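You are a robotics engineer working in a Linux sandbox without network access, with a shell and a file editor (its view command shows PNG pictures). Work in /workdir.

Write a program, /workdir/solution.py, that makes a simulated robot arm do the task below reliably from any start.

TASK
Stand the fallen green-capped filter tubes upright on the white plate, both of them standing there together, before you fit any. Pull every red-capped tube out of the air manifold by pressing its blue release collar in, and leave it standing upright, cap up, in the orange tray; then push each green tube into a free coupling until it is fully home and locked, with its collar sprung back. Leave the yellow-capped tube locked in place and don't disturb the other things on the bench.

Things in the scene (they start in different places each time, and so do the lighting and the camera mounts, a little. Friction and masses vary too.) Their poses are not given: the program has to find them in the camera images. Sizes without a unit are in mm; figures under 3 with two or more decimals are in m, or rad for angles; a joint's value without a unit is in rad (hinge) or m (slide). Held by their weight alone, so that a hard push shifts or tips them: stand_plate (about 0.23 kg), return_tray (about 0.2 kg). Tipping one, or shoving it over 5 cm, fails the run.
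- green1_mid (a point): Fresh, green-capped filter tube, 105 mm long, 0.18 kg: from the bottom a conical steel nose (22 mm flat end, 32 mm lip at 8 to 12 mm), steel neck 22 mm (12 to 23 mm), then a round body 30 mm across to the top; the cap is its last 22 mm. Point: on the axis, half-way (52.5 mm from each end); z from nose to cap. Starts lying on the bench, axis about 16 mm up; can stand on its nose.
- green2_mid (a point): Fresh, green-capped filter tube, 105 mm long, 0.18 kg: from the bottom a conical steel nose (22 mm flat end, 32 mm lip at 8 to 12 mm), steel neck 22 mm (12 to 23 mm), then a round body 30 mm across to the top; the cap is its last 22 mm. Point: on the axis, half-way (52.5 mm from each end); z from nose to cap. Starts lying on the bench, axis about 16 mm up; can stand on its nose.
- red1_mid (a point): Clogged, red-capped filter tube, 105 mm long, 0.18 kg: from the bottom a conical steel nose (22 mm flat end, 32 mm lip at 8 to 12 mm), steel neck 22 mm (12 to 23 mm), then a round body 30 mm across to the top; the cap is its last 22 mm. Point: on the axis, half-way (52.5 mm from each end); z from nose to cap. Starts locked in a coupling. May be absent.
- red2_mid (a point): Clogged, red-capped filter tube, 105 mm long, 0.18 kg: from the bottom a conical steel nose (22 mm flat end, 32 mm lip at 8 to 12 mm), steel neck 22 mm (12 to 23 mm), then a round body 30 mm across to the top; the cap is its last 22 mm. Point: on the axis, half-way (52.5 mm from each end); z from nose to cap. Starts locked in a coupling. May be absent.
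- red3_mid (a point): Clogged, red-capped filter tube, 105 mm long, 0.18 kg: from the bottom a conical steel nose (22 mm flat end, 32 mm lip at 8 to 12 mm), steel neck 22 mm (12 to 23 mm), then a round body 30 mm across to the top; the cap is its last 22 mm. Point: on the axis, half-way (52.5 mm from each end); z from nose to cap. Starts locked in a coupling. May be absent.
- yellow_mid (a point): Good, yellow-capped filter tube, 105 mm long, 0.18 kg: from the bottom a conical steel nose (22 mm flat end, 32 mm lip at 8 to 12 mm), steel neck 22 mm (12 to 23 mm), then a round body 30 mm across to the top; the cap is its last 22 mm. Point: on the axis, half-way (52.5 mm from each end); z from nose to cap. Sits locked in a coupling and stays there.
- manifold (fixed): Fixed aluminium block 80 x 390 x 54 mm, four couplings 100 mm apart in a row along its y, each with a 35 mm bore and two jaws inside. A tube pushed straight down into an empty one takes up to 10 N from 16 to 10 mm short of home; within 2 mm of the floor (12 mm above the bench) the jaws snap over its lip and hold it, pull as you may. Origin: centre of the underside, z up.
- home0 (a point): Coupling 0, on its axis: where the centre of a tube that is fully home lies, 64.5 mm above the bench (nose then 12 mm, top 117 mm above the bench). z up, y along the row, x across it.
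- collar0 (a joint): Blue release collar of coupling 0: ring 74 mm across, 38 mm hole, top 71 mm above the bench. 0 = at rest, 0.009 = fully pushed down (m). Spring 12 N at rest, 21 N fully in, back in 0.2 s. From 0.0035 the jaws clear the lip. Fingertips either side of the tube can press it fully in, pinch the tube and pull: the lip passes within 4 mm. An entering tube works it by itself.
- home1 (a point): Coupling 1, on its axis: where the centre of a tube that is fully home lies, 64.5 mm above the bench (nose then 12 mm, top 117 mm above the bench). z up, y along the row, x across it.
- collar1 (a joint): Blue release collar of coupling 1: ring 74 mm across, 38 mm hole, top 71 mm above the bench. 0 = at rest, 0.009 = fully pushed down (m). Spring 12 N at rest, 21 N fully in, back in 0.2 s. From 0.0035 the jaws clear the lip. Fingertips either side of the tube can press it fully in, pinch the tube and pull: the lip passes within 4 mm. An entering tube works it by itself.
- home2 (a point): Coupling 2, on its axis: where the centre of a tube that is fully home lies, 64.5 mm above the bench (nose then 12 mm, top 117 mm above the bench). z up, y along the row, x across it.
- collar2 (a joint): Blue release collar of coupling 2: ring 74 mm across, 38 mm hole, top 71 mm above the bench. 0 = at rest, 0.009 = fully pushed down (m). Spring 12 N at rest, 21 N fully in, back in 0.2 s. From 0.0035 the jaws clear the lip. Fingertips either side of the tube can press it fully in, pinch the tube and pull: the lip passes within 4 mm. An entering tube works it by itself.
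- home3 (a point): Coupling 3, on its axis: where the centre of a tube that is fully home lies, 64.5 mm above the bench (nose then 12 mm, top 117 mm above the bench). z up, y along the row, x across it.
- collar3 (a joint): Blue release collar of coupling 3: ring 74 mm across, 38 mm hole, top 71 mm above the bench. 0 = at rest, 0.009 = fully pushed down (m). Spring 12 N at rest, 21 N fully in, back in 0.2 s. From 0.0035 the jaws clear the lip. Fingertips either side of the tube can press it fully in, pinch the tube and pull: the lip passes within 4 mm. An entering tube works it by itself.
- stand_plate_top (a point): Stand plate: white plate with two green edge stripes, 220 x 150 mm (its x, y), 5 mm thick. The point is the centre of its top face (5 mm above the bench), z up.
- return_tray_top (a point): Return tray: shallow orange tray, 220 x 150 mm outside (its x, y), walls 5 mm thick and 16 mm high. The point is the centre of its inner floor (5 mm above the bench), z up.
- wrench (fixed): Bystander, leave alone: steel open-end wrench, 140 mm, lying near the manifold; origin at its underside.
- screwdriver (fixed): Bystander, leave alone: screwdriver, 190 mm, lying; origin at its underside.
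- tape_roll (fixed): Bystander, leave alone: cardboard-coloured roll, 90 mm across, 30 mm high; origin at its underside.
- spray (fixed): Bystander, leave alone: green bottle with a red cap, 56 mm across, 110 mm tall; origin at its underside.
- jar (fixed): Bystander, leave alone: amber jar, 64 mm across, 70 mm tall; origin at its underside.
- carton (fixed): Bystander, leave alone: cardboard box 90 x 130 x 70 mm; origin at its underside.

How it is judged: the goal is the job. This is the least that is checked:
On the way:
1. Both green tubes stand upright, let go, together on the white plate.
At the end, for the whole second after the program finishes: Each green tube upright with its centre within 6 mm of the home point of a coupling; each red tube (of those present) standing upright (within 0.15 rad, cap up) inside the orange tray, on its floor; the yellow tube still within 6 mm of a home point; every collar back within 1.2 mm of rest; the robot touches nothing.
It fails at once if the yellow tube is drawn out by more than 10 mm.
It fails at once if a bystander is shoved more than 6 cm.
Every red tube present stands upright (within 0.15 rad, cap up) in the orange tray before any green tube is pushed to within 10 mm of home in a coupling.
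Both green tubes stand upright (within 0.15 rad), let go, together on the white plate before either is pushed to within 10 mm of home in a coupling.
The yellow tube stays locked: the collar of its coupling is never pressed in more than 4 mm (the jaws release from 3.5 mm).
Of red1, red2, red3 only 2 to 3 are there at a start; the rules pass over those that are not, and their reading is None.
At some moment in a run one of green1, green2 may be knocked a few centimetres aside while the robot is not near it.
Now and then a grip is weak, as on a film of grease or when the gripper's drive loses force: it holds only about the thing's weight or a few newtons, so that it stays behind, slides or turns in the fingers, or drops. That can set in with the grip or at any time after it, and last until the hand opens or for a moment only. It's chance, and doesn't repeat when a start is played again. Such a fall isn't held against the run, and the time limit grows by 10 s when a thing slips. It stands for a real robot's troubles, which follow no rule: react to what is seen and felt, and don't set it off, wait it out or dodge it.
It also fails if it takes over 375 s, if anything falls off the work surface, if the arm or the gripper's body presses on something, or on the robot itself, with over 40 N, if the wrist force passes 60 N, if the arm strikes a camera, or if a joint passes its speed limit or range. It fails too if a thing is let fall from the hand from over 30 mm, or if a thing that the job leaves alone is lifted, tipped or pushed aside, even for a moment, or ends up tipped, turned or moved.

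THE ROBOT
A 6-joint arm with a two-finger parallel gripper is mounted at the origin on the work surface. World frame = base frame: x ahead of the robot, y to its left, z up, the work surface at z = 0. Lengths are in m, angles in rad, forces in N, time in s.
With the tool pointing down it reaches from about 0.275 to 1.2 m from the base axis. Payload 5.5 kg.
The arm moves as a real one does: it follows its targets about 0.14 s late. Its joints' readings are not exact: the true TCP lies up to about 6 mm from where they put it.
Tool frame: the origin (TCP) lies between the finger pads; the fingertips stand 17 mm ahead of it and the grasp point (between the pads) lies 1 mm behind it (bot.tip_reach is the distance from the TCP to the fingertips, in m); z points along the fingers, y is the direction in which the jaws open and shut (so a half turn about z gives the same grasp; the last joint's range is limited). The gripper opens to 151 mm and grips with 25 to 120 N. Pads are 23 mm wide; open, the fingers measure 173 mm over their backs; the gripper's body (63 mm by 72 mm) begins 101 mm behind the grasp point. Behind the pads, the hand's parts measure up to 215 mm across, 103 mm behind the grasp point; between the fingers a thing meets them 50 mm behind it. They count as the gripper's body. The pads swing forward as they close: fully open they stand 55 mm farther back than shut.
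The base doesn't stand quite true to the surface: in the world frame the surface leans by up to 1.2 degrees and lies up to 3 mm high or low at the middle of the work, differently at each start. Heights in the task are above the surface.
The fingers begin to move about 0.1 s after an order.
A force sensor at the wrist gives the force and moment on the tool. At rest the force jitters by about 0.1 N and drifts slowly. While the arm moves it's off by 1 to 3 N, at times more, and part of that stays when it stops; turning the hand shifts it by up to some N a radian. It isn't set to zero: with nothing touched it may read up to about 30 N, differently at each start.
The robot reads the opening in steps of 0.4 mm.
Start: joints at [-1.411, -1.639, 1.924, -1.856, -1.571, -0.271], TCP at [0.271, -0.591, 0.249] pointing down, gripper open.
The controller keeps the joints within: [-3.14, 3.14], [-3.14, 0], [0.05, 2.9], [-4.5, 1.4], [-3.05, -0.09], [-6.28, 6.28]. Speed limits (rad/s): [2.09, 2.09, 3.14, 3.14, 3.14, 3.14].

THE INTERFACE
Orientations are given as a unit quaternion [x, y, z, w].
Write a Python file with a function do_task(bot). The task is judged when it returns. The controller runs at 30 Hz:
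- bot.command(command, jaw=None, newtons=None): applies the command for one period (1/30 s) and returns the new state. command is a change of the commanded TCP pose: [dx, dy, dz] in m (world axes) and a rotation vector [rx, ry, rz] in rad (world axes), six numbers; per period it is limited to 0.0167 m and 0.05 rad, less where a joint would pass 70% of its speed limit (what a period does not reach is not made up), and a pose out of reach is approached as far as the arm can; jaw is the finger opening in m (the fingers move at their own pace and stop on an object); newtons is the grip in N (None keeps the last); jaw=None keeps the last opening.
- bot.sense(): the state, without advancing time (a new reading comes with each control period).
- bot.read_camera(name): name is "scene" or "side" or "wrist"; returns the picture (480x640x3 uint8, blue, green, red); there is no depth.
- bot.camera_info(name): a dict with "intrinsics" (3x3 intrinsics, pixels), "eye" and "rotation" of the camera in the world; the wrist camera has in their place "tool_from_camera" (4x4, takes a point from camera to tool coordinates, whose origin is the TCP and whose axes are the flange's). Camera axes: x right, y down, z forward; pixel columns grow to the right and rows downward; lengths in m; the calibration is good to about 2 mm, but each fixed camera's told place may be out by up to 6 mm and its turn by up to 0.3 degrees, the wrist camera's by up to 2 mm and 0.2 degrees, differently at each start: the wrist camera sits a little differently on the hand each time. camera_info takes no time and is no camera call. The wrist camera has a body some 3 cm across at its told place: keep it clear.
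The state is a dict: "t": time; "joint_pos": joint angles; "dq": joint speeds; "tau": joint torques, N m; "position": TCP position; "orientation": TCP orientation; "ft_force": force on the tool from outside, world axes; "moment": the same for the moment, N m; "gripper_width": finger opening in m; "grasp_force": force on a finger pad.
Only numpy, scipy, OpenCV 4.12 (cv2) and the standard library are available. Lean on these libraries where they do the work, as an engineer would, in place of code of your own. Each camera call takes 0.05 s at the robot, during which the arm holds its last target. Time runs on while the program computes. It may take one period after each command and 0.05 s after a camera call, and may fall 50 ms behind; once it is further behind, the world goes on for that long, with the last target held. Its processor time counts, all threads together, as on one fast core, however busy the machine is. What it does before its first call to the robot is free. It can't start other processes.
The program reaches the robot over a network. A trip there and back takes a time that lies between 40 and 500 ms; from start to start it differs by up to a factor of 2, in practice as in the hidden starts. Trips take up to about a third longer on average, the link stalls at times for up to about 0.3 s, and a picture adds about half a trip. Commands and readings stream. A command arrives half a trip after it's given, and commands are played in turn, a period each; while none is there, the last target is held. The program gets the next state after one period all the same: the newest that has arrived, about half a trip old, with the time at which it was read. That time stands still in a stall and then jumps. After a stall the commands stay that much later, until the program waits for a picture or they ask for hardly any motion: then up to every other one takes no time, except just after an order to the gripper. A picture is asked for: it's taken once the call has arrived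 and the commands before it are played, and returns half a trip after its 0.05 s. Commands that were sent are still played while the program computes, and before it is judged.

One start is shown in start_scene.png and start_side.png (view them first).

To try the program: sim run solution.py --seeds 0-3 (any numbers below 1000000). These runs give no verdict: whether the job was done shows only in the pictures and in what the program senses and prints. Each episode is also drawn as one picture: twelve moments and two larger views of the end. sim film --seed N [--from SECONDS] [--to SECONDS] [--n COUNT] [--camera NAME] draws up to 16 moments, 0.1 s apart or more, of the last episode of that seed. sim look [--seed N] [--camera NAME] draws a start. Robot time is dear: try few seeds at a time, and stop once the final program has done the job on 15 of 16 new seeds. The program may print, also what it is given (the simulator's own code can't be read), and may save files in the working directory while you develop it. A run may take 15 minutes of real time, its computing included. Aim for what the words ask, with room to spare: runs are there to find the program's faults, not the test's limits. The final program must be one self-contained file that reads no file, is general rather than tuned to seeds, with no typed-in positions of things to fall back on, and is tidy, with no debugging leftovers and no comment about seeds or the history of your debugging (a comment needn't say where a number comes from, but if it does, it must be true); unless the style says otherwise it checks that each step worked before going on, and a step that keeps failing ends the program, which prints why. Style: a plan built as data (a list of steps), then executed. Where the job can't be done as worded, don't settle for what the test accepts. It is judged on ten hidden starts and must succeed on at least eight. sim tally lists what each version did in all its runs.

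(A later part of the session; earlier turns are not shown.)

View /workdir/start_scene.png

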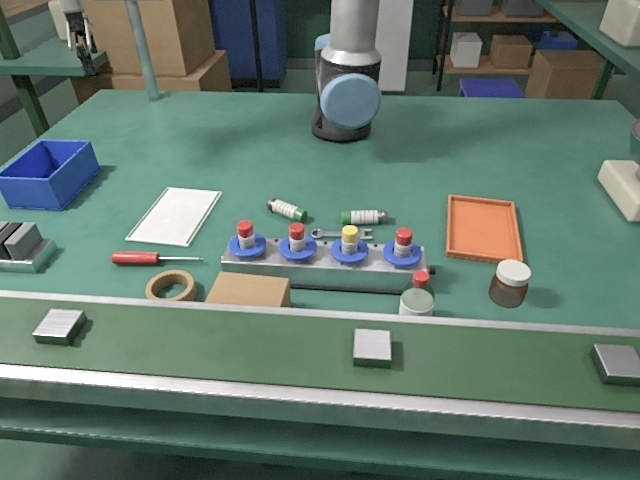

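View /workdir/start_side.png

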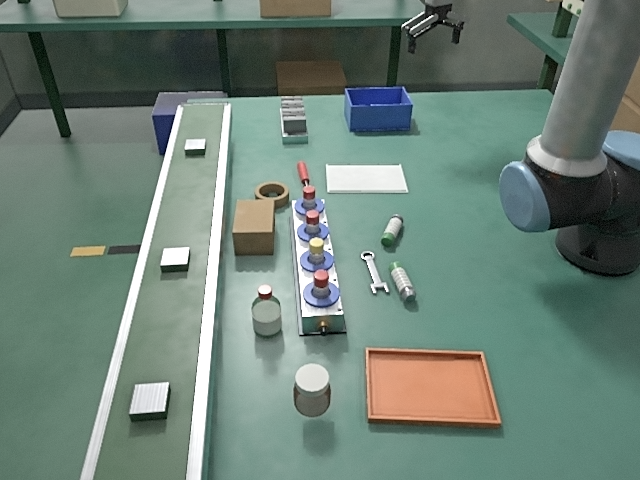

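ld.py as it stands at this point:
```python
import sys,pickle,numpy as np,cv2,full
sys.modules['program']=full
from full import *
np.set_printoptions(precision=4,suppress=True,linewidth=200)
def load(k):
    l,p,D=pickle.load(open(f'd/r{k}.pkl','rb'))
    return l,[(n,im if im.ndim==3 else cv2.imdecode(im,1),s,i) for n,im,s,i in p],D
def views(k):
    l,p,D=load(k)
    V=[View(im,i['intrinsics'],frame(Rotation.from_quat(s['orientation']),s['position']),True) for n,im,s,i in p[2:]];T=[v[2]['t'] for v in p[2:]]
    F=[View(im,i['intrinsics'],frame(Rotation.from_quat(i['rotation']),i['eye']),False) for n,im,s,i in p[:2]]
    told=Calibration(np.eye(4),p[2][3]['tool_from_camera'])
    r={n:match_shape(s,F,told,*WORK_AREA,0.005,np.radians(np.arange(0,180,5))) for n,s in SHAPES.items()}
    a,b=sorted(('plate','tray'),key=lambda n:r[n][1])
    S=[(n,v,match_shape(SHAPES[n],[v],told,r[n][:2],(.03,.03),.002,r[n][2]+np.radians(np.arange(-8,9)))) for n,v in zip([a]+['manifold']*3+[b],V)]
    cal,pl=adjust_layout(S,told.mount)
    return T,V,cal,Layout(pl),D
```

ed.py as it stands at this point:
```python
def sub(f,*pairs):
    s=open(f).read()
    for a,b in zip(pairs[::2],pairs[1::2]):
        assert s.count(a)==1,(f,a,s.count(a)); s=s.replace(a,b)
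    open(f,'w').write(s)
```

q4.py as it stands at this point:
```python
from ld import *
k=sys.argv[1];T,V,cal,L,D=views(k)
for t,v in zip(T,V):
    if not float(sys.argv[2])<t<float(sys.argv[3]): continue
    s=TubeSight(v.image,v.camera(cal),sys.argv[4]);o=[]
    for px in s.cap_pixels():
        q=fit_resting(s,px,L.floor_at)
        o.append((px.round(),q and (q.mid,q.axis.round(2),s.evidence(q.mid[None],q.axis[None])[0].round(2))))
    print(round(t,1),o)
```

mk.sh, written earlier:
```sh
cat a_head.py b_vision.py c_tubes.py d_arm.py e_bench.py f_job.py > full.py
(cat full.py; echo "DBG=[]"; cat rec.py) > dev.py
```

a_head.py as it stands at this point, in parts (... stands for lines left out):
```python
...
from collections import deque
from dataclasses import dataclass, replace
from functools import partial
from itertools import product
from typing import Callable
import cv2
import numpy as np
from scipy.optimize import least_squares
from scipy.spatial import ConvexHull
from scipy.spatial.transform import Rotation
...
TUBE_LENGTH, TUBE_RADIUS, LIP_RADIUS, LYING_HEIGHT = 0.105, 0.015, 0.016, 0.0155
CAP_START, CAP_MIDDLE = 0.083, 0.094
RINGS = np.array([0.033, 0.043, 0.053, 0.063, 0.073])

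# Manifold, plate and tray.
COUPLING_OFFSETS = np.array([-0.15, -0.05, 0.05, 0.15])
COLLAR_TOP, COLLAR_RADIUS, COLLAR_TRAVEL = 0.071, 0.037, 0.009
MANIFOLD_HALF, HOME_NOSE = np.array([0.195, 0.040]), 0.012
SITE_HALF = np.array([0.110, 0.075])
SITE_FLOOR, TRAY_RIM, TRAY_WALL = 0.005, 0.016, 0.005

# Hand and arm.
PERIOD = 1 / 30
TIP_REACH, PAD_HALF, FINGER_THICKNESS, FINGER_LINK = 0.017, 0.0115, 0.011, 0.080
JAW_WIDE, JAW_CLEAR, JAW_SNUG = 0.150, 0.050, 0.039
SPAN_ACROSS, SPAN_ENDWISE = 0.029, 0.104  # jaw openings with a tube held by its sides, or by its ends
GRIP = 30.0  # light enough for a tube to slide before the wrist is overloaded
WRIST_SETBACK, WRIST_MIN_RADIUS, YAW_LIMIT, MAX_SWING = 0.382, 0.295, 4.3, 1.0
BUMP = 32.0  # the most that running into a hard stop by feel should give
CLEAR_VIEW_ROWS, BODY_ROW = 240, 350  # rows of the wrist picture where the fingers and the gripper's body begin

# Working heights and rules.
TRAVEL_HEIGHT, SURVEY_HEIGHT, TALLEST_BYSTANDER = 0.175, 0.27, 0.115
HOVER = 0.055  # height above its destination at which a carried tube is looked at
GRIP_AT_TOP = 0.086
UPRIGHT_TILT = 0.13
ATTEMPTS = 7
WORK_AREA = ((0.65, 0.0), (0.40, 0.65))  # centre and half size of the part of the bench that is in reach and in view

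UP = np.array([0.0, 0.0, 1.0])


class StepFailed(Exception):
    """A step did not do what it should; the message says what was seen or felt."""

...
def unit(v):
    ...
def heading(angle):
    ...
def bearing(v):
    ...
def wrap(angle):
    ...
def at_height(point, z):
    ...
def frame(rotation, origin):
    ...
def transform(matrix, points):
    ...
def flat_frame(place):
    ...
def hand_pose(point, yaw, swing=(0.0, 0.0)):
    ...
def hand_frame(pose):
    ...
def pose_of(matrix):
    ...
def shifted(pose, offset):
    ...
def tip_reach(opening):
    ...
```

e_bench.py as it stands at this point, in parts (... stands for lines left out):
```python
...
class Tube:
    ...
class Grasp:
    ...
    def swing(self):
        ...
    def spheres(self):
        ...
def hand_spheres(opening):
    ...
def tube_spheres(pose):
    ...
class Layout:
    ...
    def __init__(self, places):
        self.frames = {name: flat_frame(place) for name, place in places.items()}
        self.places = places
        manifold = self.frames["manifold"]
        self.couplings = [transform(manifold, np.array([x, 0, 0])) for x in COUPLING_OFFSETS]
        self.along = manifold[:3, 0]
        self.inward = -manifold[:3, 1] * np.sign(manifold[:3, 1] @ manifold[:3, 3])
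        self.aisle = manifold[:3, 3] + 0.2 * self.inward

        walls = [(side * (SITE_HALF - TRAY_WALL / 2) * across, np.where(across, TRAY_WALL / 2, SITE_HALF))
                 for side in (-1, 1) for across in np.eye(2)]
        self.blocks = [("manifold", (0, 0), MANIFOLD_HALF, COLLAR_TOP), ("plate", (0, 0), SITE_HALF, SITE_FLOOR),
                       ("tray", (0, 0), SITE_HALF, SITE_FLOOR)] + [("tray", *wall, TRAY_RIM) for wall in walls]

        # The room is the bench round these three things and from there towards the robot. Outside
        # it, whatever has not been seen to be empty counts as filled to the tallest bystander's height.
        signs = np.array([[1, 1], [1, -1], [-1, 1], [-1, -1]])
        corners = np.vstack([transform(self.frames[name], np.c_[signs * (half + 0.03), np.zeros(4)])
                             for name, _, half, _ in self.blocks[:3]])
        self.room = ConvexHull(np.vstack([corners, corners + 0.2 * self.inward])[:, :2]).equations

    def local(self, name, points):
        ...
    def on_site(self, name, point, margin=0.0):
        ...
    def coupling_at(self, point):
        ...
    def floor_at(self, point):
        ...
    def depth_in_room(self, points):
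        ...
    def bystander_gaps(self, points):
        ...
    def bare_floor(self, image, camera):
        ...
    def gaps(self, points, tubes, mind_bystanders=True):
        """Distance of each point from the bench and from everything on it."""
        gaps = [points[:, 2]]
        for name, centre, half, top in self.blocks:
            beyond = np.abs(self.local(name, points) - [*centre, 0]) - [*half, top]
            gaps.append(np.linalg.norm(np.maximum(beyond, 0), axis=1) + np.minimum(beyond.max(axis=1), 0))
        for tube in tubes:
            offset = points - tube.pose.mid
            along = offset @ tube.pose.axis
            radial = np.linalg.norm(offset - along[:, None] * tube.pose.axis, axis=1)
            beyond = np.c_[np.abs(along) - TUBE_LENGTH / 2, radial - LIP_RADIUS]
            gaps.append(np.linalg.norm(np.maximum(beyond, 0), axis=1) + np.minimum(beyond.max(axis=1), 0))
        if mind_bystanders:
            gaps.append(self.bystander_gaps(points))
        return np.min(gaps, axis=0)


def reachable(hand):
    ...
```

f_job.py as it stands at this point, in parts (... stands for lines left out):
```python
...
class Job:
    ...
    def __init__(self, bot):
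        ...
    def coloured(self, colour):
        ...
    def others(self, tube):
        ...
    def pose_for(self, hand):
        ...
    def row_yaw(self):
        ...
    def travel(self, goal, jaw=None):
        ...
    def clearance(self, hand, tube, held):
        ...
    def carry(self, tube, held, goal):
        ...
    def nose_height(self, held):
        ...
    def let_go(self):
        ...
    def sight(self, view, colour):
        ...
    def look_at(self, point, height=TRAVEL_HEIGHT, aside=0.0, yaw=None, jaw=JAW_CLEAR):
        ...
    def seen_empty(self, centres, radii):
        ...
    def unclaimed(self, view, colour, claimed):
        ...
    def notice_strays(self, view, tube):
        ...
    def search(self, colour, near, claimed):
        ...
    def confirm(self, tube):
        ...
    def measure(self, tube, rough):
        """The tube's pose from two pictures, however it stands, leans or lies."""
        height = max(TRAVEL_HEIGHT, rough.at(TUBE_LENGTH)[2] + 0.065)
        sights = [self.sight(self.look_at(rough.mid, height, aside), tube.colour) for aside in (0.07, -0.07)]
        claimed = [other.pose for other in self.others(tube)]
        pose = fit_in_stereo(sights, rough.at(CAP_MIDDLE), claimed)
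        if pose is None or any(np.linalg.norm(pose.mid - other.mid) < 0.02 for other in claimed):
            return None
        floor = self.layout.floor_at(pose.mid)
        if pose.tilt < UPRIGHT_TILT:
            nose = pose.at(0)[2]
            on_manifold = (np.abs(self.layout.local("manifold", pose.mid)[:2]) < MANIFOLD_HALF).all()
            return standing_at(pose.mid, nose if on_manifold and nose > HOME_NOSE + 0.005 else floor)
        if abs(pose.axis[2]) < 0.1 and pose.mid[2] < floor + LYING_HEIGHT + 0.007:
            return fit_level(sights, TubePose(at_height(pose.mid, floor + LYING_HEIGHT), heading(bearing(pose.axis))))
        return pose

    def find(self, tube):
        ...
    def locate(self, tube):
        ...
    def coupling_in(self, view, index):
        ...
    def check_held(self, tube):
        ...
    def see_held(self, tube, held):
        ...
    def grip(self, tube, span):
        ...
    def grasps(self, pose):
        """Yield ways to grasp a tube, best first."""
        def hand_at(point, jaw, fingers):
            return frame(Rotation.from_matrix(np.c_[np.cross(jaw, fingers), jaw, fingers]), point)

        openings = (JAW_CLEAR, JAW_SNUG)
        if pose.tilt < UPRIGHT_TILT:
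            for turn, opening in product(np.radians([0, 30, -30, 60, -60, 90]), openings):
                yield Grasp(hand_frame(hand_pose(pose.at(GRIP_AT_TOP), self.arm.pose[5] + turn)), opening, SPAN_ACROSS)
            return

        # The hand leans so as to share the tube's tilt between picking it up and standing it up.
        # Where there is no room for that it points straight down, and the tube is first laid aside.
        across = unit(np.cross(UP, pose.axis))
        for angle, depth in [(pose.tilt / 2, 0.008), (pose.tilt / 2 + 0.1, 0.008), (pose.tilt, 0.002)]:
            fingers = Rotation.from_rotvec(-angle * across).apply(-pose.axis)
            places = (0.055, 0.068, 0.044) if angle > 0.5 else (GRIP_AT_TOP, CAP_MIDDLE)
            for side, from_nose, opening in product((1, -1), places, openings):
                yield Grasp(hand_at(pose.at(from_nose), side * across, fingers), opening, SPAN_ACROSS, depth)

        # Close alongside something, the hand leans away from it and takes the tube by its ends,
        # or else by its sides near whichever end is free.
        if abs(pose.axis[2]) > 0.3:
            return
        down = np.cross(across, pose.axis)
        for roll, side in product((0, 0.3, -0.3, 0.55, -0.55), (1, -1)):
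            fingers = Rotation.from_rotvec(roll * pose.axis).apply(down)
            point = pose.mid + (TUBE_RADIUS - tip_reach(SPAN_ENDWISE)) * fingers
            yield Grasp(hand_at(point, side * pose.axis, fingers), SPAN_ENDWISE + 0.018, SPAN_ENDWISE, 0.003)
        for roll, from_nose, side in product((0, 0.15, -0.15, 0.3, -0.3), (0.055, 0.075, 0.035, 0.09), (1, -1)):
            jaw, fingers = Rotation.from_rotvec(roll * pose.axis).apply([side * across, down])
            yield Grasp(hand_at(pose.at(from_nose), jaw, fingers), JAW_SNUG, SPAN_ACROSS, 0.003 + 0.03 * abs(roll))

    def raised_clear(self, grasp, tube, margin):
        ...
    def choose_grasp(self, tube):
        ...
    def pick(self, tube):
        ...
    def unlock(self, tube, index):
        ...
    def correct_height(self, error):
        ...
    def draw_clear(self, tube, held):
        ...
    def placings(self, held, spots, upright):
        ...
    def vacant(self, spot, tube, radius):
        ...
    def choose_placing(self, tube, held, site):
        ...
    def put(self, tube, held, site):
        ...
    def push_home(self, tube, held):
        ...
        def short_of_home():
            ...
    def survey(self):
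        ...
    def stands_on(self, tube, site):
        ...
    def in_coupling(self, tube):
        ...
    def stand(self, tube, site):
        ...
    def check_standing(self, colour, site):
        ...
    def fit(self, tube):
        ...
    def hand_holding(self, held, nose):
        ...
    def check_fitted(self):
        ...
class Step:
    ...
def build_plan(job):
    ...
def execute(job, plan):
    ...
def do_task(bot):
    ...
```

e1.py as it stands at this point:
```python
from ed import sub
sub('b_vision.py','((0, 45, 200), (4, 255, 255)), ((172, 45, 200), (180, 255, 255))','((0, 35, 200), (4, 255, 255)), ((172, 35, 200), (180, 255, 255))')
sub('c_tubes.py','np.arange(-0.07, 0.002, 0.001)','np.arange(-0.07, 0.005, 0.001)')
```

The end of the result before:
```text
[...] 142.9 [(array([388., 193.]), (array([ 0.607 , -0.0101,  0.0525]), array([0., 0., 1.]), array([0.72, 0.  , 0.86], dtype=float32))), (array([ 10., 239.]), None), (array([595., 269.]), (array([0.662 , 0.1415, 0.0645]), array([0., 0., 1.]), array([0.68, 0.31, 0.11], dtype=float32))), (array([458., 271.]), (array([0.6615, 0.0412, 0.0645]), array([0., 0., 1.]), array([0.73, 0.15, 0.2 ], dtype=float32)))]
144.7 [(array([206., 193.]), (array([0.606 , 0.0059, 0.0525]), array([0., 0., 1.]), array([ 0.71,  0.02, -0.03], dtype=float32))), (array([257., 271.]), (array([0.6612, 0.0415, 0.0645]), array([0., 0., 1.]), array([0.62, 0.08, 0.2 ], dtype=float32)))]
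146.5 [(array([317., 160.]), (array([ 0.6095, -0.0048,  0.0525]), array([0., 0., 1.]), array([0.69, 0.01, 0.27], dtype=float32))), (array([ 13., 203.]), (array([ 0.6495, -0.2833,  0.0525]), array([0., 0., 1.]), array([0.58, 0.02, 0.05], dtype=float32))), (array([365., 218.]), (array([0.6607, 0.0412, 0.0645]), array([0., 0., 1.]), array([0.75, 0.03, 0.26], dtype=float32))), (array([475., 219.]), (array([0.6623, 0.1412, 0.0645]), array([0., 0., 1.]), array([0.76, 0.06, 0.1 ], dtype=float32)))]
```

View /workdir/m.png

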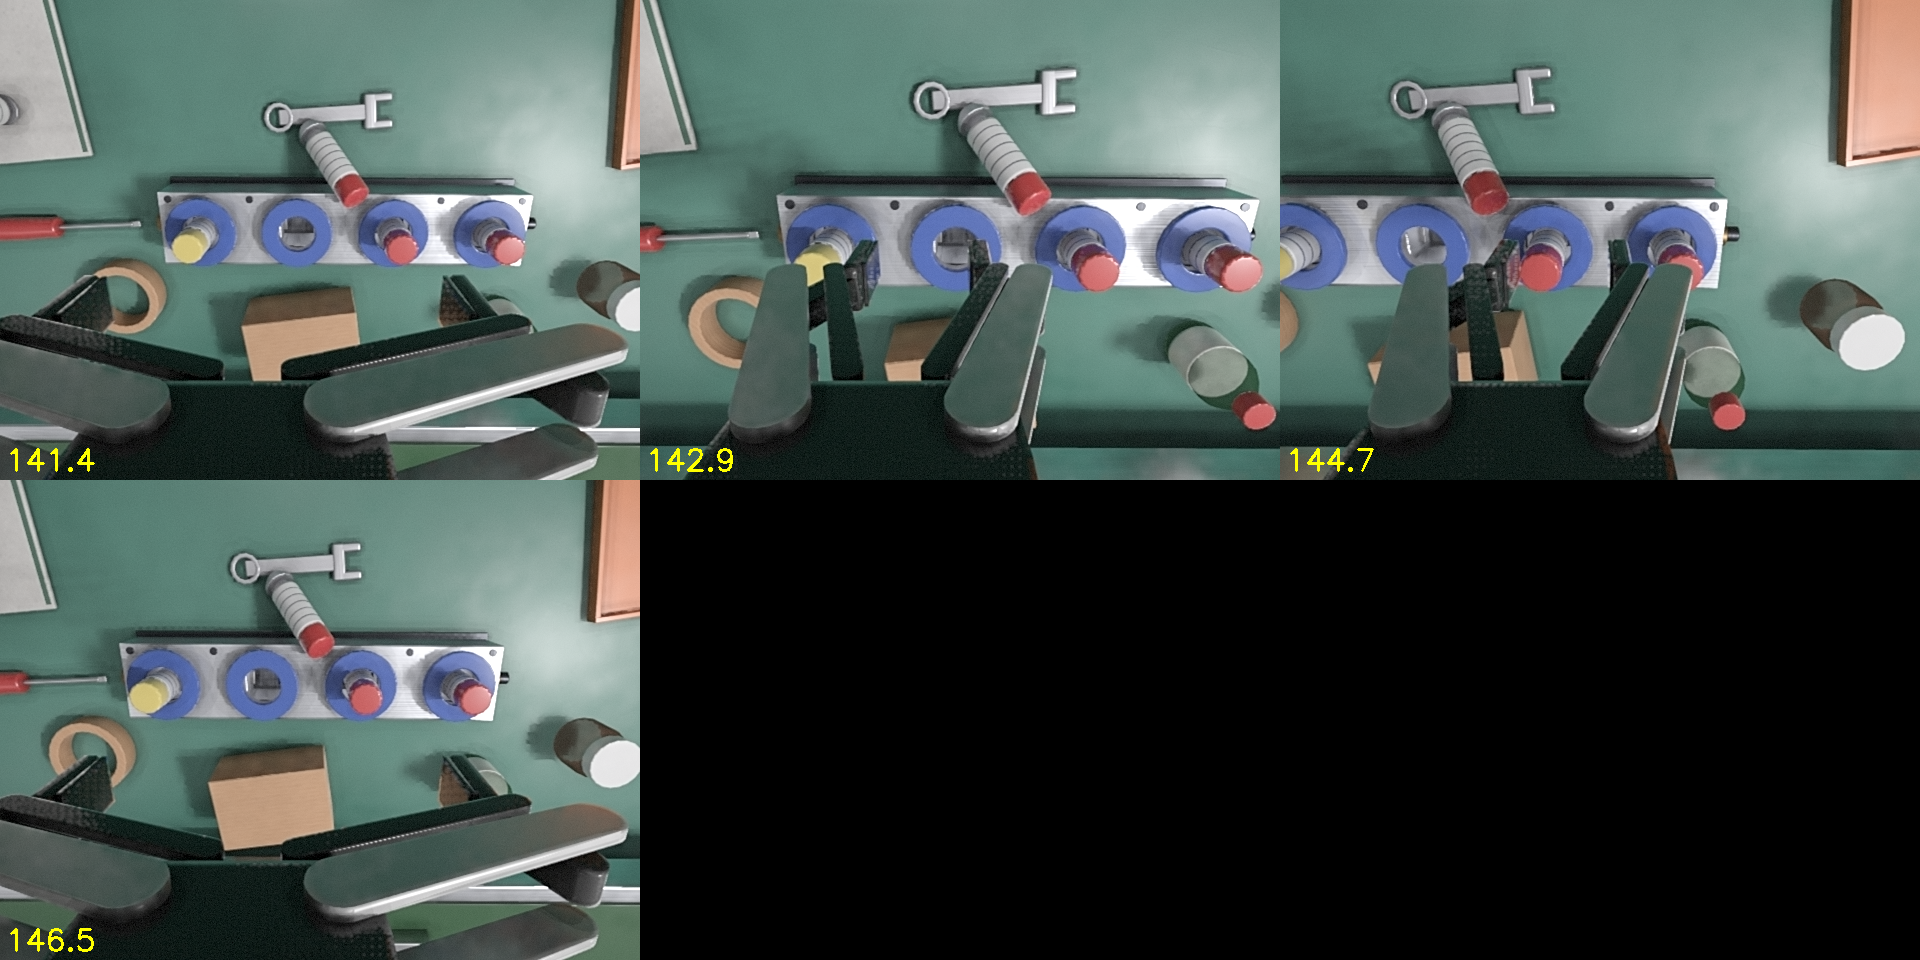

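```bash
cd /workdir && cat > q11.py <<'E'
from ld import *
T,V,cal,L,D=views('1405')
g=lambda t:V[int(np.argmin(abs(np.array(T)-t)))]
S=[TubeSight(g(t).image,g(t).camera(cal),'red') for t in(142.9,144.7)]
p=fit_in_stereo(S,np.array([.6075,-.0076,.1]),[]);print(p,np.degrees(p.tilt),p.at(0),p.at(.105),L.local('manifold',p.at(.105)))
j=Job.__new__(Job);j.layout=L;tube=Tube('a','red',p)
j.tubes=[tube]+[Tube('b','red',standing_at(L.couplings[k],.012)) for k in range(4) if abs(L.couplings[k][1]+.06)>.03]
class A: pose=np.array([.6,0,.2,0,0,3.14]);calibration=cal
j.arm=A;j.views=[g(t) for t in(141.4,142.9,144.7)]
for q in j.grasps(p):
    c,r=q.spheres();gp=L.gaps(c,j.others(tube),False)-r;b=L.bystander_gaps(c)-r
    print(q.hand[:3,3],q.hand[:3,2],q.opening,reachable(q.hand),round(gp.min(),4),r[gp.argmin()],round(b.min(),4),r[b.argmin()],j.raised_clear(q,tube,.001))
E
OMP_NUM_THREADS=1 python3 q11.py
```

```text
TubePose(mid=array([ 0.5892, -0.0228,  0.0429]), axis=array([0.6144, 0.4674, 0.6357]), score=np.float64(1.7413704335689544), doubt=0.0) 50.53073430518271 [ 0.5569 -0.0474  0.0096] [0.6214 0.0017 0.0763] [0.01   0.0395 0.0763]
[ 0.6098 -0.0072  0.0642] [-0.3397 -0.2584 -0.9043] 0.05 True -0.0162 0.005 0.0247 0.05 False
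[ 0.6098 -0.0072  0.0642] [-0.3397 -0.2584 -0.9043] 0.039 True -0.0129 0.005 0.0249 0.05 False
[ 0.6147 -0.0034  0.0693] [-0.3397 -0.2584 -0.9043] 0.05 True -0.0186 0.0 0.0285 0.05 False
[ 0.6147 -0.0034  0.0693] [-0.3397 -0.2584 -0.9043] 0.039 True -0.0153 0.0 0.0299 0.05 False
[ 0.6098 -0.0072  0.0642] [-0.3397 -0.2584 -0.9043] 0.05 True -0.0162 0.005 0.0247 0.05 False
[ 0.6098 -0.0072  0.0642] [-0.3397 -0.2584 -0.9043] 0.039 True -0.0129 0.005 0.0249 0.05 False
[ 0.6147 -0.0034  0.0693] [-0.3397 -0.2584 -0.9043] 0.05 True -0.0186 0.0 0.0285 0.05 False
[ 0.6147 -0.0034  0.0693] [-0.3397 -0.2584 -0.9043] 0.039 True -0.0153 0.0 0.0299 0.05 False
[ 0.5907 -0.0217  0.0445] [-0.2661 -0.2025 -0.9424] 0.05 True -0.0112 0.01 0.053 0.05 False
[ 0.5907 -0.0217  0.0445] [-0.2661 -0.2025 -0.9424] 0.039 True -0.0112 0.01 0.053 0.05 False
[ 0.5987 -0.0156  0.0528] [-0.2661 -0.2025 -0.9424] 0.05 True -0.0109 0.006 0.0451 0.05 False
[ 0.5987 -0.0156  0.0528] [-0.2661 -0.2025 -0.9424] 0.039 True -0.0076 0.006 0.0451 0.05 False
[ 0.584  -0.0268  0.0375] [-0.2661 -0.2025 -0.9424] 0.05 True -0.0087 0.01 0.0491 0.05 False
[ 0.584  -0.0268  0.0375] [-0.2661 -0.2025 -0.9424] 0.039 True -0.0053 0.01 0.0506 0.05 False
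[ 0.5907 -0.0217  0.0445] [-0.2661 -0.2025 -0.9424] 0.05 True -0.0112 0.01 0.053 0.05 False
[ 0.5907 -0.0217  0.0445] [-0.2661 -0.2025 -0.9424] 0.039 True -0.0112 0.01 0.053 0.05 False
[ 0.5987 -0.0156  0.0528] [-0.2661 -0.2025 -0.9424] 0.05 True -0.0109 0.006 0.0451 0.05 False
[ 0.5987 -0.0156  0.0528] [-0.2661 -0.2025 -0.9424] 0.039 True -0.0076 0.006 0.0451 0.05 False
[ 0.584  -0.0268  0.0375] [-0.2661 -0.2025 -0.9424] 0.05 True -0.0087 0.01 0.0491 0.05 False
[ 0.584  -0.0268  0.0375] [-0.2661 -0.2025 -0.9424] 0.039 True -0.0053 0.01 0.0506 0.05 False
[ 0.5907 -0.0217  0.0445] [ 0.  0. -1.] 0.05 True -0.0065 0.01 0.0901 0.05 False
[ 0.5907 -0.0217  0.0445] [ 0.  0. -1.] 0.039 True -0.0039 0.01 0.0901 0.05 False
[ 0.5987 -0.0156  0.0528] [ 0.  0. -1.] 0.05 True -0.0089 0.0 0.0822 0.05 False
[ 0.5987 -0.0156  0.0528] [ 0.  0. -1.] 0.039 True -0.0055 0.0 0.0822 0.05 False
[ 0.584  -0.0268  0.0375] [ 0.  0. -1.] 0.05 True -0.0012 0.01 0.0969 0.05 False
[ 0.584  -0.0268  0.0375] [ 0.  0. -1.] 0.039 True 0.0021 0.01 0.0969 0.05 False
[ 0.5907 -0.0217  0.0445] [ 0.  0. -1.] 0.05 True -0.0065 0.01 0.0901 0.05 False
[ 0.5907 -0.0217  0.0445] [ 0.  0. -1.] 0.039 True -0.0039 0.01 0.0901 0.05 False
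[ 0.5987 -0.0156  0.0528] [ 0.  0. -1.] 0.05 True -0.0089 0.0 0.0822 0.05 False
[ 0.5987 -0.0156  0.0528] [ 0.  0. -1.] 0.039 True -0.0055 0.0 0.0822 0.05 False
[ 0.584  -0.0268  0.0375] [ 0.  0. -1.] 0.05 True -0.0012 0.01 0.0969 0.05 False
[ 0.584  -0.0268  0.0375] [ 0.  0. -1.] 0.039 True 0.0021 0.01 0.0969 0.05 False
```

```bash
cd /workdir && cat > e1.py <<'E'
from ed import sub
sub('a_head.py','MANIFOLD_HALF, HOME_NOSE = np.array([0.195, 0.040]), 0.012','MANIFOLD_HALF, MANIFOLD_TOP, HOME_NOSE = np.array([0.195, 0.040]), 0.054, 0.012')
sub('e_bench.py','MANIFOLD_HALF, COLLAR_TOP)','MANIFOLD_HALF, MANIFOLD_TOP)',
'''        gaps = [points[:, 2]]
        for name, centre, half, top in self.blocks:
            beyond = np.abs(self.local(name, points) - [*centre, 0]) - [*half, top]
            gaps.append(np.linalg.norm(np.maximum(beyond, 0), axis=1) + np.minimum(beyond.max(axis=1), 0))
        for tube in tubes:
            offset = points - tube.pose.mid
            along = offset @ tube.pose.axis
            radial = np.linalg.norm(offset - along[:, None] * tube.pose.axis, axis=1)
            beyond = np.c_[np.abs(along) - TUBE_LENGTH / 2, radial - LIP_RADIUS]
            gaps.append(np.linalg.norm(np.maximum(beyond, 0), axis=1) + np.minimum(beyond.max(axis=1), 0))
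''','''        overhangs = [np.abs(self.local(name, points) - [*centre, 0]) - [*half, top]
                     for name, centre, half, top in self.blocks]
        cylinders = [(tube.pose.mid, tube.pose.axis, TUBE_LENGTH / 2, LIP_RADIUS) for tube in tubes]
        cylinders += [(coupling, UP, COLLAR_TOP, COLLAR_RADIUS) for coupling in self.couplings]
        for mid, axis, half_length, radius in cylinders:
            along = (points - mid) @ axis
            radial = np.linalg.norm(points - mid - along[:, None] * axis, axis=1)
            overhangs.append(np.c_[np.abs(along) - half_length, radial - radius])
        gaps = [points[:, 2]] + [np.linalg.norm(np.maximum(beyond, 0), axis=1) + np.minimum(beyond.max(axis=1), 0)
                                 for beyond in overhangs]
''')
sub('f_job.py','''        # Close alongside something, the hand leans away from it and takes the tube by its ends,
        # or else by its sides near whichever end is free.
        if abs(pose.axis[2]) > 0.3:
            return
''','''        # A tube propped against something is taken wherever it is free, from whichever direction.
        if abs(pose.axis[2]) > 0.3:
            for lean, from_nose, side in product((0, -0.3, 0.3, -0.6, 0.6), (0.05, 0.065, 0.036, 0.08, 0.094), (1, -1)):
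                fingers = Rotation.from_rotvec(lean * across).apply(-UP)
                yield Grasp(hand_at(pose.at(from_nose), side * across, fingers), JAW_SNUG, SPAN_ACROSS)
            return

        # Close alongside something, the hand leans away from it and takes the tube by its ends,
        # or else by its sides near whichever end is free.
''','''            nose = pose.at(0)[2]
''','''            nose = pose.at(0)[2]
            if nose < floor - 0.02:
                return None
''')
E
python3 e1.py; sh mk.sh 7;OMP_NUM_THREADS=1 python3 q11.py | grep "True$"
```

```text
[ 0.5877 -0.024   0.0414] [ 0.2352  0.1789 -0.9553] 0.039 True 0.0022 0.0 0.1114 0.016 True
[ 0.5877 -0.024   0.0414] [ 0.2352  0.1789 -0.9553] 0.039 True 0.0022 0.0 0.1114 0.016 True
[ 0.5791 -0.0305  0.0325] [ 0.2352  0.1789 -0.9553] 0.039 True 0.0108 0.0 0.12 0.016 True
[ 0.5791 -0.0305  0.0325] [ 0.2352  0.1789 -0.9553] 0.039 True 0.0108 0.0 0.1139 0.025 True
[ 0.5791 -0.0305  0.0325] [ 0.4494  0.3419 -0.8253] 0.039 True 0.0086 0.0 0.1186 0.0 True
[ 0.5791 -0.0305  0.0325] [ 0.4494  0.3419 -0.8253] 0.039 True 0.0086 0.0 0.1186 0.0 True
```

```bash
cd /workdir && cat > e1.py <<'E'
from ed import sub
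sub('a_head.py','''WORK_AREA = ((0.65, 0.0), (0.40, 0.65))  # centre and half size of the part of the bench that is in reach and in view
''','''WORK_AREA = ((0.65, 0.0), (0.40, 0.65))  # centre and half size of the bench in reach and in view
''')
E
python3 e1.py; cat > fin.sh <<'E'
sh mk.sh 7; grep -v 'DBG\|print("   ' full.py > solution.py
E
sh fin.sh; awk 'length>120{print FILENAME":"FNR": "length}' solution.py; python3 -m pyflakes solution.py; python3 - <<'E'
import re
s=open('/workdir/solution.py').read()
for n in set(re.findall(r'\b[A-Za-z_]\w+\b',' '.join(re.findall(r'^(?:\s*def |class )(\w+)',s,re.M)+re.findall(r'^([A-Z_, ]+) =',s,re.M)+re.findall(r'^from .* import (.*)',s,re.M)))):
    if len(re.findall(r'\b'+n+r'\b',s))<2: print('unused',n)
E
diff full.py solution.py | cut -c1-100; sed -n '/^class TubeSight/,/^def fit_tube/p' solution.py
```

```text
unused do_task
507d506
<     DBG.append(("held", 0, expected, slid, turned)); print("   held %.2f | slid %5.1f %+.2f | turn
1023d1021
<         DBG[-1] = ("held", self.arm.state["t"]) + DBG[-1][2:]
1121d1118
<         print("   hover", tube.pose, (seen.mid-tube.pose.mid)*1000, round(seen.score,2), grasp.ope
1138d1134
<         print("   touched", on_bare_floor, None if touch is None else (touch-goal[:3])*1000)
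1157d1152
<         print("   collar", (touch[2]-on_collar)*1000, stop, arm.force)
1247d1241
<         print("   put", goal, None if touch is None else (touch-goal[:3])*1000)
1267d1260
<         print("   pushed", short_of_home()*1000, stop, arm.force)
1301d1293
<         print("   cal", calibration.bench[2], (calibration.mount-told.mount)[:3,3]*1000, places)
1373d1364
<             print("   coupling", (centre-self.layout.couplings[index])*1000)
class TubeSight:
    """Finds tubes of one cap colour in a picture, by their cap, white body and dark rings."""

    def __init__(self, image, camera, colour):
        self.camera = camera
        kernel = np.ones((5, 5), np.uint8)
        self.cap_mask = cv2.morphologyEx(colour_mask(image, colour), cv2.MORPH_CLOSE, kernel)
        self.cap = cv2.GaussianBlur(self.cap_mask, (0, 0), 1.0)
        self.shades = np.log(cv2.GaussianBlur(np.float32(image), (0, 0), 0.7) + 20)
        grey = np.float32(cv2.cvtColor(image, cv2.COLOR_BGR2GRAY)) + 1
        lines = 1 - grey / cv2.morphologyEx(grey, cv2.MORPH_CLOSE, kernel)
        self.lines = cv2.GaussianBlur(np.clip(lines / 0.25, 0, 1), (0, 0), 0.8)
        self.white = cv2.GaussianBlur(cv2.morphologyEx(colour_mask(image, "white"), cv2.MORPH_CLOSE, kernel),
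                                      (0, 0), 1.5)

    def cap_edge(self, outline):
        """How much each of some outlines looks like the edge of a patch of cap colour (0 to 1)."""
        spokes = outline - outline.mean(axis=1, keepdims=True)
        near, far = 1.3 * unit(spokes), 0.35 * spokes
        filled = sample(self.cap, outline - far)
        contrast = np.linalg.norm(sample(self.shades, outline - near) - sample(self.shades, outline + near), axis=-1)
        return (0.3 * (filled - sample(self.cap, outline + far))
                + 0.25 * (sample(self.cap, outline - near) - sample(self.cap, outline + near))
                + 0.45 * filled.mean(axis=1, keepdims=True) * (1 - np.exp(-contrast / 0.4))).mean(axis=1)

    def evidence(self, mids, axes):
        """For each pose, how well the cap's outline, the rings and the body fit (0 to 1)."""
        to_eye = self.camera.eye - mids
        along = (to_eye * axes).sum(axis=1, keepdims=True)
        radial = to_eye - along * axes
        distance = np.linalg.norm(radial, axis=1, keepdims=True)
        basis = np.stack([axes, radial / distance, np.cross(axes, radial / distance)], axis=1)
        limb = np.arccos(np.minimum(TUBE_RADIUS / distance, 1))

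        def wall(from_nose, angle, radius=TUBE_RADIUS):
            local = np.broadcast_arrays(from_nose - TUBE_LENGTH / 2, radius * np.cos(angle), radius * np.sin(angle))
            return self.camera.project(mids[:, None] + np.stack(local, axis=-1) @ basis)

        arc, sides = np.linspace(-0.9, 0.9, 9), np.tile([-1, 1], 3)
        top_arc = np.where(along > TUBE_LENGTH / 2, np.pi + (np.pi - limb) * arc, limb * arc)
        inset = 0.0006  # the cap's edges are rounded, and its colour fades towards them
        outline = np.hstack([wall(TUBE_LENGTH - 2 * inset, top_arc, TUBE_RADIUS - 1.5 * inset),
                             wall(CAP_START + inset, limb * arc),
                             wall(np.repeat([0.088, 0.094, 0.100], 2), limb * sides, TUBE_RADIUS - inset)])
        cap = self.cap_edge(outline) * (limb[:, 0] > 0.8)  # seen end on, the cap has no such outline
        # The side of a standing cap may take on the colour of what is round it, so that only its top shows.
        standing = axes[:, 2] > np.cos(UPRIGHT_TILT)
        if standing.any():
            top = wall(TUBE_LENGTH - inset, np.radians(np.arange(0, 360, 15)) + 0 * limb, TUBE_RADIUS - 1.5 * inset)
            cap = np.maximum(cap, standing * self.cap_edge(top))

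        heights, angles = np.repeat(RINGS, 5), limb * np.tile(np.linspace(-0.6, 0.6, 5), len(RINGS))
        between = wall(heights + 0.005, angles)
        rings = (sample(self.lines, wall(heights, angles)) - sample(self.lines, between)).mean(axis=1)

        heights = np.repeat([0.028, 0.048, 0.068], 2)
        flanks = (sample(self.white, wall(heights, limb * sides, TUBE_RADIUS - 0.002))
                  - sample(self.white, wall(heights, limb * sides, TUBE_RADIUS + 0.002)))
        body = (sample(self.white, between).mean(axis=1) + flanks.mean(axis=1)) / 2
        return np.stack([cap, rings, body], axis=1)

    def score(self, mids, axes):
        return self.evidence(mids, axes) @ [1.0, 1.0, 0.4]

    def cap_pixels(self):
        """Centres of the cap-sized blobs of cap colour, less any thin stripe that joins onto them."""
        width = 2 * TUBE_RADIUS * self.camera.intrinsics[0, 0] / self.camera.eye[2]
        disc = cv2.getStructuringElement(cv2.MORPH_ELLIPSE, (int(0.45 * width) | 1,) * 2)
        solid = cv2.morphologyEx(np.uint8(self.cap_mask), cv2.MORPH_OPEN, disc)
        _, _, stats, centres = cv2.connectedComponentsWithStats(solid)
        return [centre for centre, area in zip(centres[1:], stats[1:, cv2.CC_STAT_AREA])
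                if 0.2 < area / width ** 2 < 4.5 and centre[1] < BODY_ROW]

    def shows(self, pose):
        cap, rings, body = self.evidence(pose.mid[None], pose.axis[None])[0]
        if pose.tilt < UPRIGHT_TILT:
            return cap > 0.45
        return cap > 0.15 and rings > 0.25 and cap + rings + 0.4 * body > 0.75


def fit_tube(sights, guess, ways, population=160, rounds=9, reluctance=0.0):
```

```bash
cd /workdir && cat > e1.py <<'E'
from ed import sub
sub('c_tubes.py','''            top = wall(TUBE_LENGTH - inset, np.radians(np.arange(0, 360, 15)) + 0 * limb, TUBE_RADIUS - 1.5 * inset)
''','''            top = wall(TUBE_LENGTH - inset, np.radians([np.arange(0, 360, 15)]), TUBE_RADIUS - 1.5 * inset)
''')
E
python3 e1.py; sh fin.sh; OMP_NUM_THREADS=1 python3 q4.py 1405 141 142 red | cut -c1-200 && sim run solution.py --seeds 100-107 2>&1 | cut -c1-170 | grep -v "done: "
```

```text
141.4 [(array([352., 190.]), (array([ 0.6075, -0.0076,  0.0525]), array([0., 0., 1.]), array([0.73, 0.01, 0.55], dtype=float32))), (array([ 30., 228.]), (array([ 0.6436, -0.3242,  0.0525]), array([0.,
seed 100: ran (90.0 s, 14.57 s of it while the program computed)
  peaks (forces smoothed over 0.04 s; joint_speed as a share of its limit): {'wrist_N': 22.25, 'joint_speed': 0.43}
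  printed:
     42.8 s  stand green tube 2 on the plate: there is no room to grasp green tube 2
     49.7 s  stand green tube 2 on the plate: there is no room to grasp green tube 2
     57.0 s  stand green tube 2 on the plate: there is no room to grasp green tube 2
     64.2 s  stand green tube 2 on the plate: there is no room to grasp green tube 2
     71.7 s  stand green tube 2 on the plate: there is no room to grasp green tube 2
     79.0 s  stand green tube 2 on the plate: there is no room to grasp green tube 2
     86.2 s  stand green tube 2 on the plate: there is no room to grasp green tube 2
    giving up: 'stand green tube 2 on the plate' failed 7 times
seed 101: ran (181.75 s, 4.21 s of it while the program computed)
  peaks (forces smoothed over 0.04 s; joint_speed as a share of its limit): {'wrist_N': 22.7, 'joint_speed': 0.49}
  printed:
    the job is done
seed 102: ran (236.89 s, 8.84 s of it while the program computed)
  peaks (forces smoothed over 0.04 s; joint_speed as a share of its limit): {'wrist_N': 27.78, 'joint_speed': 0.57}
  printed:
     39.5 s  stand green tube 2 on the plate: there is no room to grasp green tube 2
     63.7 s  stand green tube 2 on the plate: green tube 2 was laid aside, to be taken with a better grip
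     96.1 s  move red tube 1 to the tray: red tube 1 has stayed in its coupling
    129.0 s  move red tube 2 to the tray: red tube 2 has stayed in its coupling
    the job is done
seed 103: ran (209.54 s, 5.05 s of it while the program computed)
  peaks (forces smoothed over 0.04 s; joint_speed as a share of its limit): {'wrist_N': 25.94, 'joint_speed': 0.48}
  printed:
    green tube 1 has moved
     83.0 s  check the plate: green tube 1 was laid aside, to be taken with a better grip
    103.6 s  check the plate: green tube 1 had to be stood up again
    the job is done
seed 104: ran (214.02 s, 5.92 s of it while the program computed)
  peaks (forces smoothed over 0.04 s; joint_speed as a share of its limit): {'wrist_N': 24.19, 'joint_speed': 0.56}
  printed:
    green tube 1 has moved
     79.8 s  check the plate: green tube 1 had to be stood up again
    the job is done
seed 105: ran (228.31 s, 5.23 s of it while the program computed)
  peaks (forces smoothed over 0.04 s; joint_speed as a share of its limit): {'wrist_N': 26.16, 'joint_speed': 0.49}
  printed:
     93.7 s  check the plate: green tube 1 was laid aside, to be taken with a better grip
    116.7 s  check the plate: green tube 1 had to be stood up again
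    the job is done
seed 106: ran (225.75 s, 7.42 s of it while the program computed)
  peaks (forces smoothed over 0.04 s; joint_speed as a share of its limit): {'wrist_N': 25.93, 'joint_speed': 0.51}
  printed:
    120.9 s  check the plate: there is no room to grasp green tube 2
    149.6 s  check the plate: green tube 2 was laid aside, to be taken with a better grip
    172.6 s  check the plate: green tube 2 had to be stood up again
    the job is done
seed 107: ran (246.3 s, 5.34 s of it while the program computed)
  peaks (forces smoothed over 0.04 s; joint_speed as a share of its limit): {'wrist_N': 24.83, 'joint_speed': 0.52}
  printed:
    184.0 s  check the plate: green tube 2 had to be stood up again
    the job is done
seed 100 drawn, picture: /workdir/pics/film_40_100.png
seed 101 drawn, picture: /workdir/pics/film_40_101.png
seed 102 drawn, picture: /workdir/pics/film_40_102.png
seed 103 drawn, picture: /workdir/pics/film_40_103.png
seed 104 drawn, picture: /workdir/pics/film_40_104.png
seed 105 drawn, picture: /workdir/pics/film_40_105.png
seed 106 drawn, picture: /workdir/pics/film_40_106.png
seed 107 drawn, picture: /workdir/pics/film_40_107.png
8 run
```

View /workdir/pics/film_40_100.png

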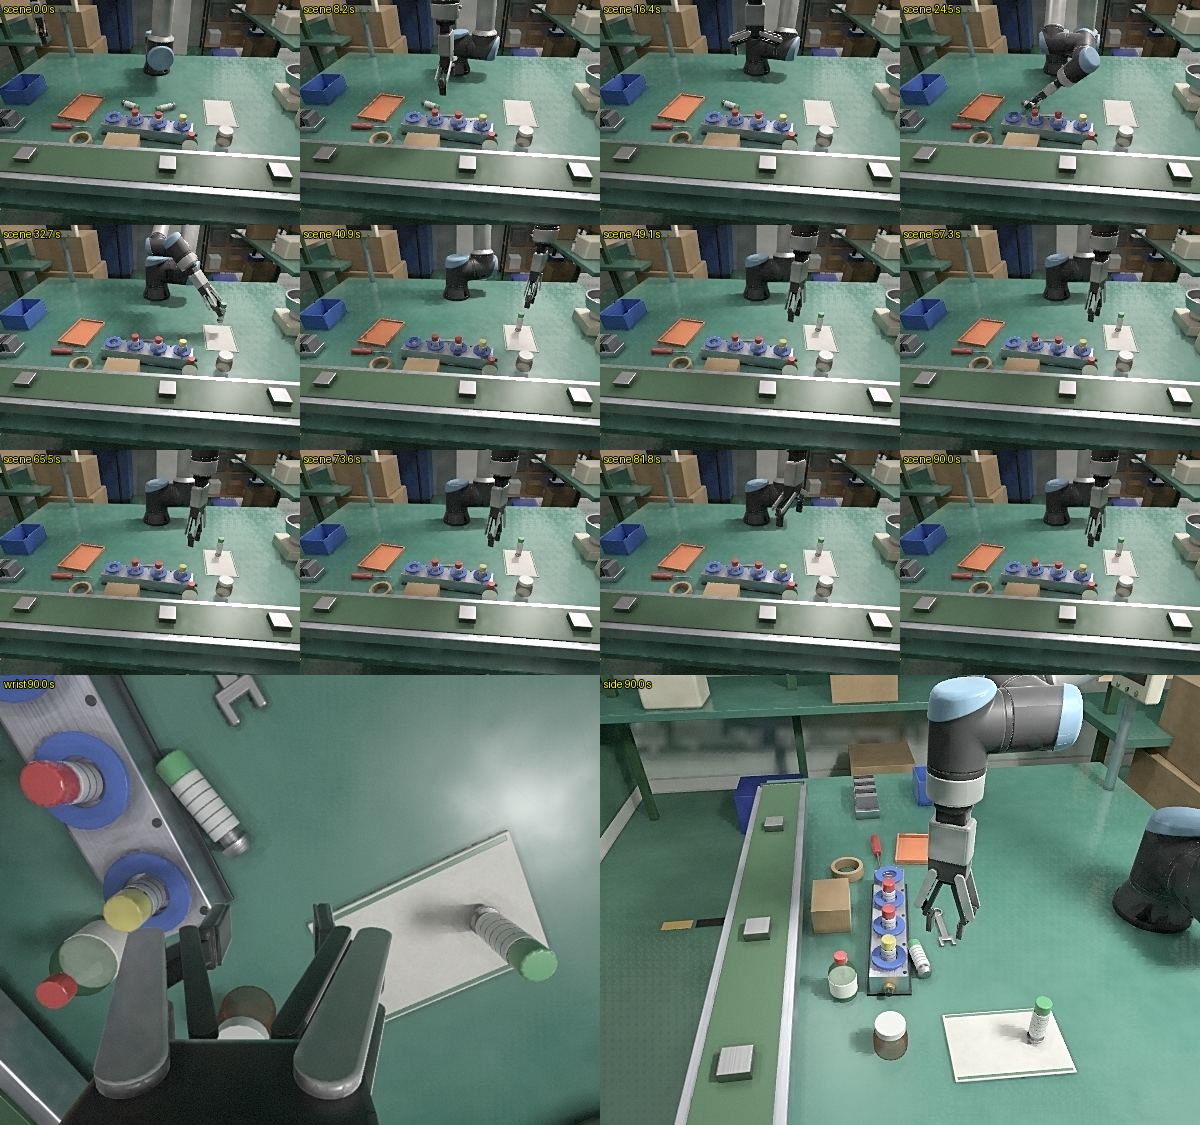

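```bash
cd /workdir && cat > cov.py <<'E'
from ld import *
import time
from multiprocessing import Pool
T,V,cal,L,D=views('1405')
class A: pose=np.array([.6,0,.2,0,0,3.14]);calibration=cal;span=.029
def test(p,extra=()):
    j=Job.__new__(Job);j.layout=L;tube=Tube('a','green',p);j.arm=A;j.seen_empty=lambda *a:True
    j.tubes=[tube]+[Tube('b','red',standing_at(c,.012)) for c in L.couplings]+[Tube('c','green',q) for q in extra]
    t0=time.time()
    try: g=j.choose_grasp(tube)
    except StepFailed: return '#',time.time()-t0
    lean=np.arccos(-g.hand[2,2])
    return ('E' if g.span>.05 else '.' if lean>.6 else 'v'),time.time()-t0
def wall(a):
    ang,s,gap=a;M=L.frames['manifold'];n=L.inward
    ax=np.cos(ang)*L.along+np.sin(ang)*n
    mid=M[:3,3]+s*L.along+n*(.04+gap+abs(np.sin(ang))*.0525+abs(np.cos(ang))*.015)
    return test(TubePose(at_height(mid,.0155),ax))
def site(a):
    name,ang,inside=a;M=L.frames[name];n=M[:3,1]*np.sign(M[:3,1]@(L.aisle-M[:3,3]));al=M[:3,0]
    ax=np.cos(ang)*al+np.sin(ang)*n;e=abs(np.sin(ang))*.0525+abs(np.cos(ang))*.015
    mid=M[:3,3]+n*((.07-e) if inside else (.075+e))
    return test(TubePose(at_height(mid,.0155+.005*inside),ax))
def near(a):
    ang,s,gap=a;M=L.frames['plate'];ax=heading(np.array(ang))
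    q=standing_at(M[:3,3]+s*ax+np.cross(UP,ax)*(.031+gap),.005) if abs(s)<.06 else standing_at(M[:3,3]+(s+np.sign(s)*gap)*ax,.005)
    return test(TubePose(at_height(M[:3,3],.0205),ax),[q])
angs=np.radians(np.r_[-90:-30:15,-30:31:4,45:91:15])
with Pool(4) as P:
    def row(tag,f,args): r=P.map(f,args);print(tag,''.join(x[0] for x in r),'%.1f'%max(x[1] for x in r))
    for gap in(-.001,.002,.006):
        for s in(-.19,-.15,-.1,0.03): row('wall %6.3f %5.2f'%(gap,s),wall,[(a,s,gap) for a in angs])
    for n,i in(('tray',0),('tray',1),('plate',0)): row('%s %d         '%(n,i),site,[(n,a,i) for a in angs])
    for gap in(0,.005,.012): row('near %.3f'%gap,near,[(a,s,gap) for a in(0.3,2) for s in(-.069,-.05,-.03,0,.03,.05,.069)])
E
OMP_NUM_THREADS=1 python3 cov.py
```

```text
wall -0.001 -0.19 vvvvvvvvvvv#EEEEEEE..... 1.7
wall -0.001 -0.15 vvvvvvvv####EEEEvvv..... 1.8
wall -0.001 -0.10 vvvvvvvv#######vvvv..... 1.7
wall -0.001  0.03 vvvvvvvv#######vvvv..... 1.8
wall  0.002 -0.19 vvvvvvvvvvv#EEEEEE...... 1.8
wall  0.002 -0.15 vvvvvvvv####EEEvvv...... 1.8
wall  0.002 -0.10 vvvvvvvvv######vvv...... 1.8
wall  0.002  0.03 vvvvvvvvv######vvv...... 1.8
wall  0.006 -0.19 vvvvvvvvvvEEEEEEEE...... 0.7
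wall  0.006 -0.15 vvvvvvvvvEEEEEEEEE...... 1.6
wall  0.006 -0.10 vvvvvvvvvEEEEEEvvv...... 1.7
wall  0.006  0.03 vvvvvvvvvEEEEEEvvv...... 1.6
tray 0          ........EEEEEEEEE....... 0.5
tray 1          ........EEEEEEEE........ 0.4
plate 0          ........vvvvvvvv........ 0.2
near 0.000 ...EEvv...EEvv 0.4
near 0.005 ...EEvv...EEvv 0.4
near 0.012 ...EEvv...EEvv 0.4
/workdir/cov.py:12: RuntimeWarning: invalid value encountered in arccos
  lean=np.arccos(-g.hand[2,2])
/workdir/cov.py:12: RuntimeWarning: invalid value encountered in arccos
  lean=np.arccos(-g.hand[2,2])
/workdir/cov.py:12: RuntimeWarning: invalid value encountered in arccos
  lean=np.arccos(-g.hand[2,2])
```

```bash
cd /workdir && cat > e1.py <<'E'
from ed import sub
sub('f_job.py','''        for roll, side in product((0, 0.3, -0.3, 0.55, -0.55), (1, -1)):
            fingers = Rotation.from_rotvec(roll * pose.axis).apply(down)
            point = pose.mid + (TUBE_RADIUS - tip_reach(SPAN_ENDWISE)) * fingers
            yield Grasp(hand_at(point, side * pose.axis, fingers), SPAN_ENDWISE + 0.018, SPAN_ENDWISE, 0.003)
''','''        for skew, aside, roll, side in product((0, 0.1, -0.1), (0, 0.007), (0, 0.3, 0.55), (1, -1)):
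            jaw = Rotation.from_rotvec(skew * down).apply(pose.axis)
            fingers = np.cos(roll) * down - np.sin(roll) * side * np.cross(jaw, down)
            point = pose.mid + (TUBE_RADIUS - tip_reach(SPAN_ENDWISE)) * fingers + aside * side * np.cross(jaw, down)
            for facing in (1, -1):
                yield Grasp(hand_at(point, facing * jaw, fingers), SPAN_ENDWISE + 0.018, SPAN_ENDWISE, 0.003)
''')
E
python3 e1.py; sh mk.sh 7; sed -i 's/lean=np.arccos(-g.hand\[2,2\])/lean=np.arccos(min(1,-g.hand[2,2]));c,r=g.spheres();gm=(L.gaps(c,j.others(tube),False)-r)[c[:,2]>.009].min()/; s/(.E. if g.span>.05/(("E" if gm>.0035 else "e") if g.span>.05/' cov.py; OMP_NUM_THREADS=1 python3 cov.py
```

```text
wall -0.001 -0.19 vvvvvvEEEEEEEEEEEEE..... 1.2
wall -0.001 -0.15 vvvvvEEEEEEEEEEEEEE..... 2.7
wall -0.001 -0.10 vvvvvvEEEEEEEEEEEEv..... 1.4
wall -0.001  0.03 vvvvvvEEEEEEEEEEEEv..... 1.4
wall  0.002 -0.19 vvvvvvEEEEEEEEEEEE...... 1.1
wall  0.002 -0.15 vvvvEEEEEEEEEEEEEE...... 1.1
wall  0.002 -0.10 vvvvEEEEEEEEEEEEEE...... 1.1
wall  0.002  0.03 vvvvEEEEEEEEEEEEEE...... 1.1
wall  0.006 -0.19 vvvvvvvEEEEEEEEEEE...... 0.5
wall  0.006 -0.15 vvvvEEEEEEEEEEEEEE...... 1.1
wall  0.006 -0.10 vvvvEEEEEEEEEEEEEE...... 1.0
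wall  0.006  0.03 vvvvvEEEEEEEEEEEEE...... 1.0
tray 0          ........EEEEEEEEE....... 0.5
tray 1          ........EEEEEEEE........ 0.4
plate 0          ........vvvvvvvv........ 0.2
near 0.000 ...EEvv...EEvv 0.5
near 0.005 ...EEvv...EEvv 0.5
near 0.012 ...EEvv...EEvv 0.5
```

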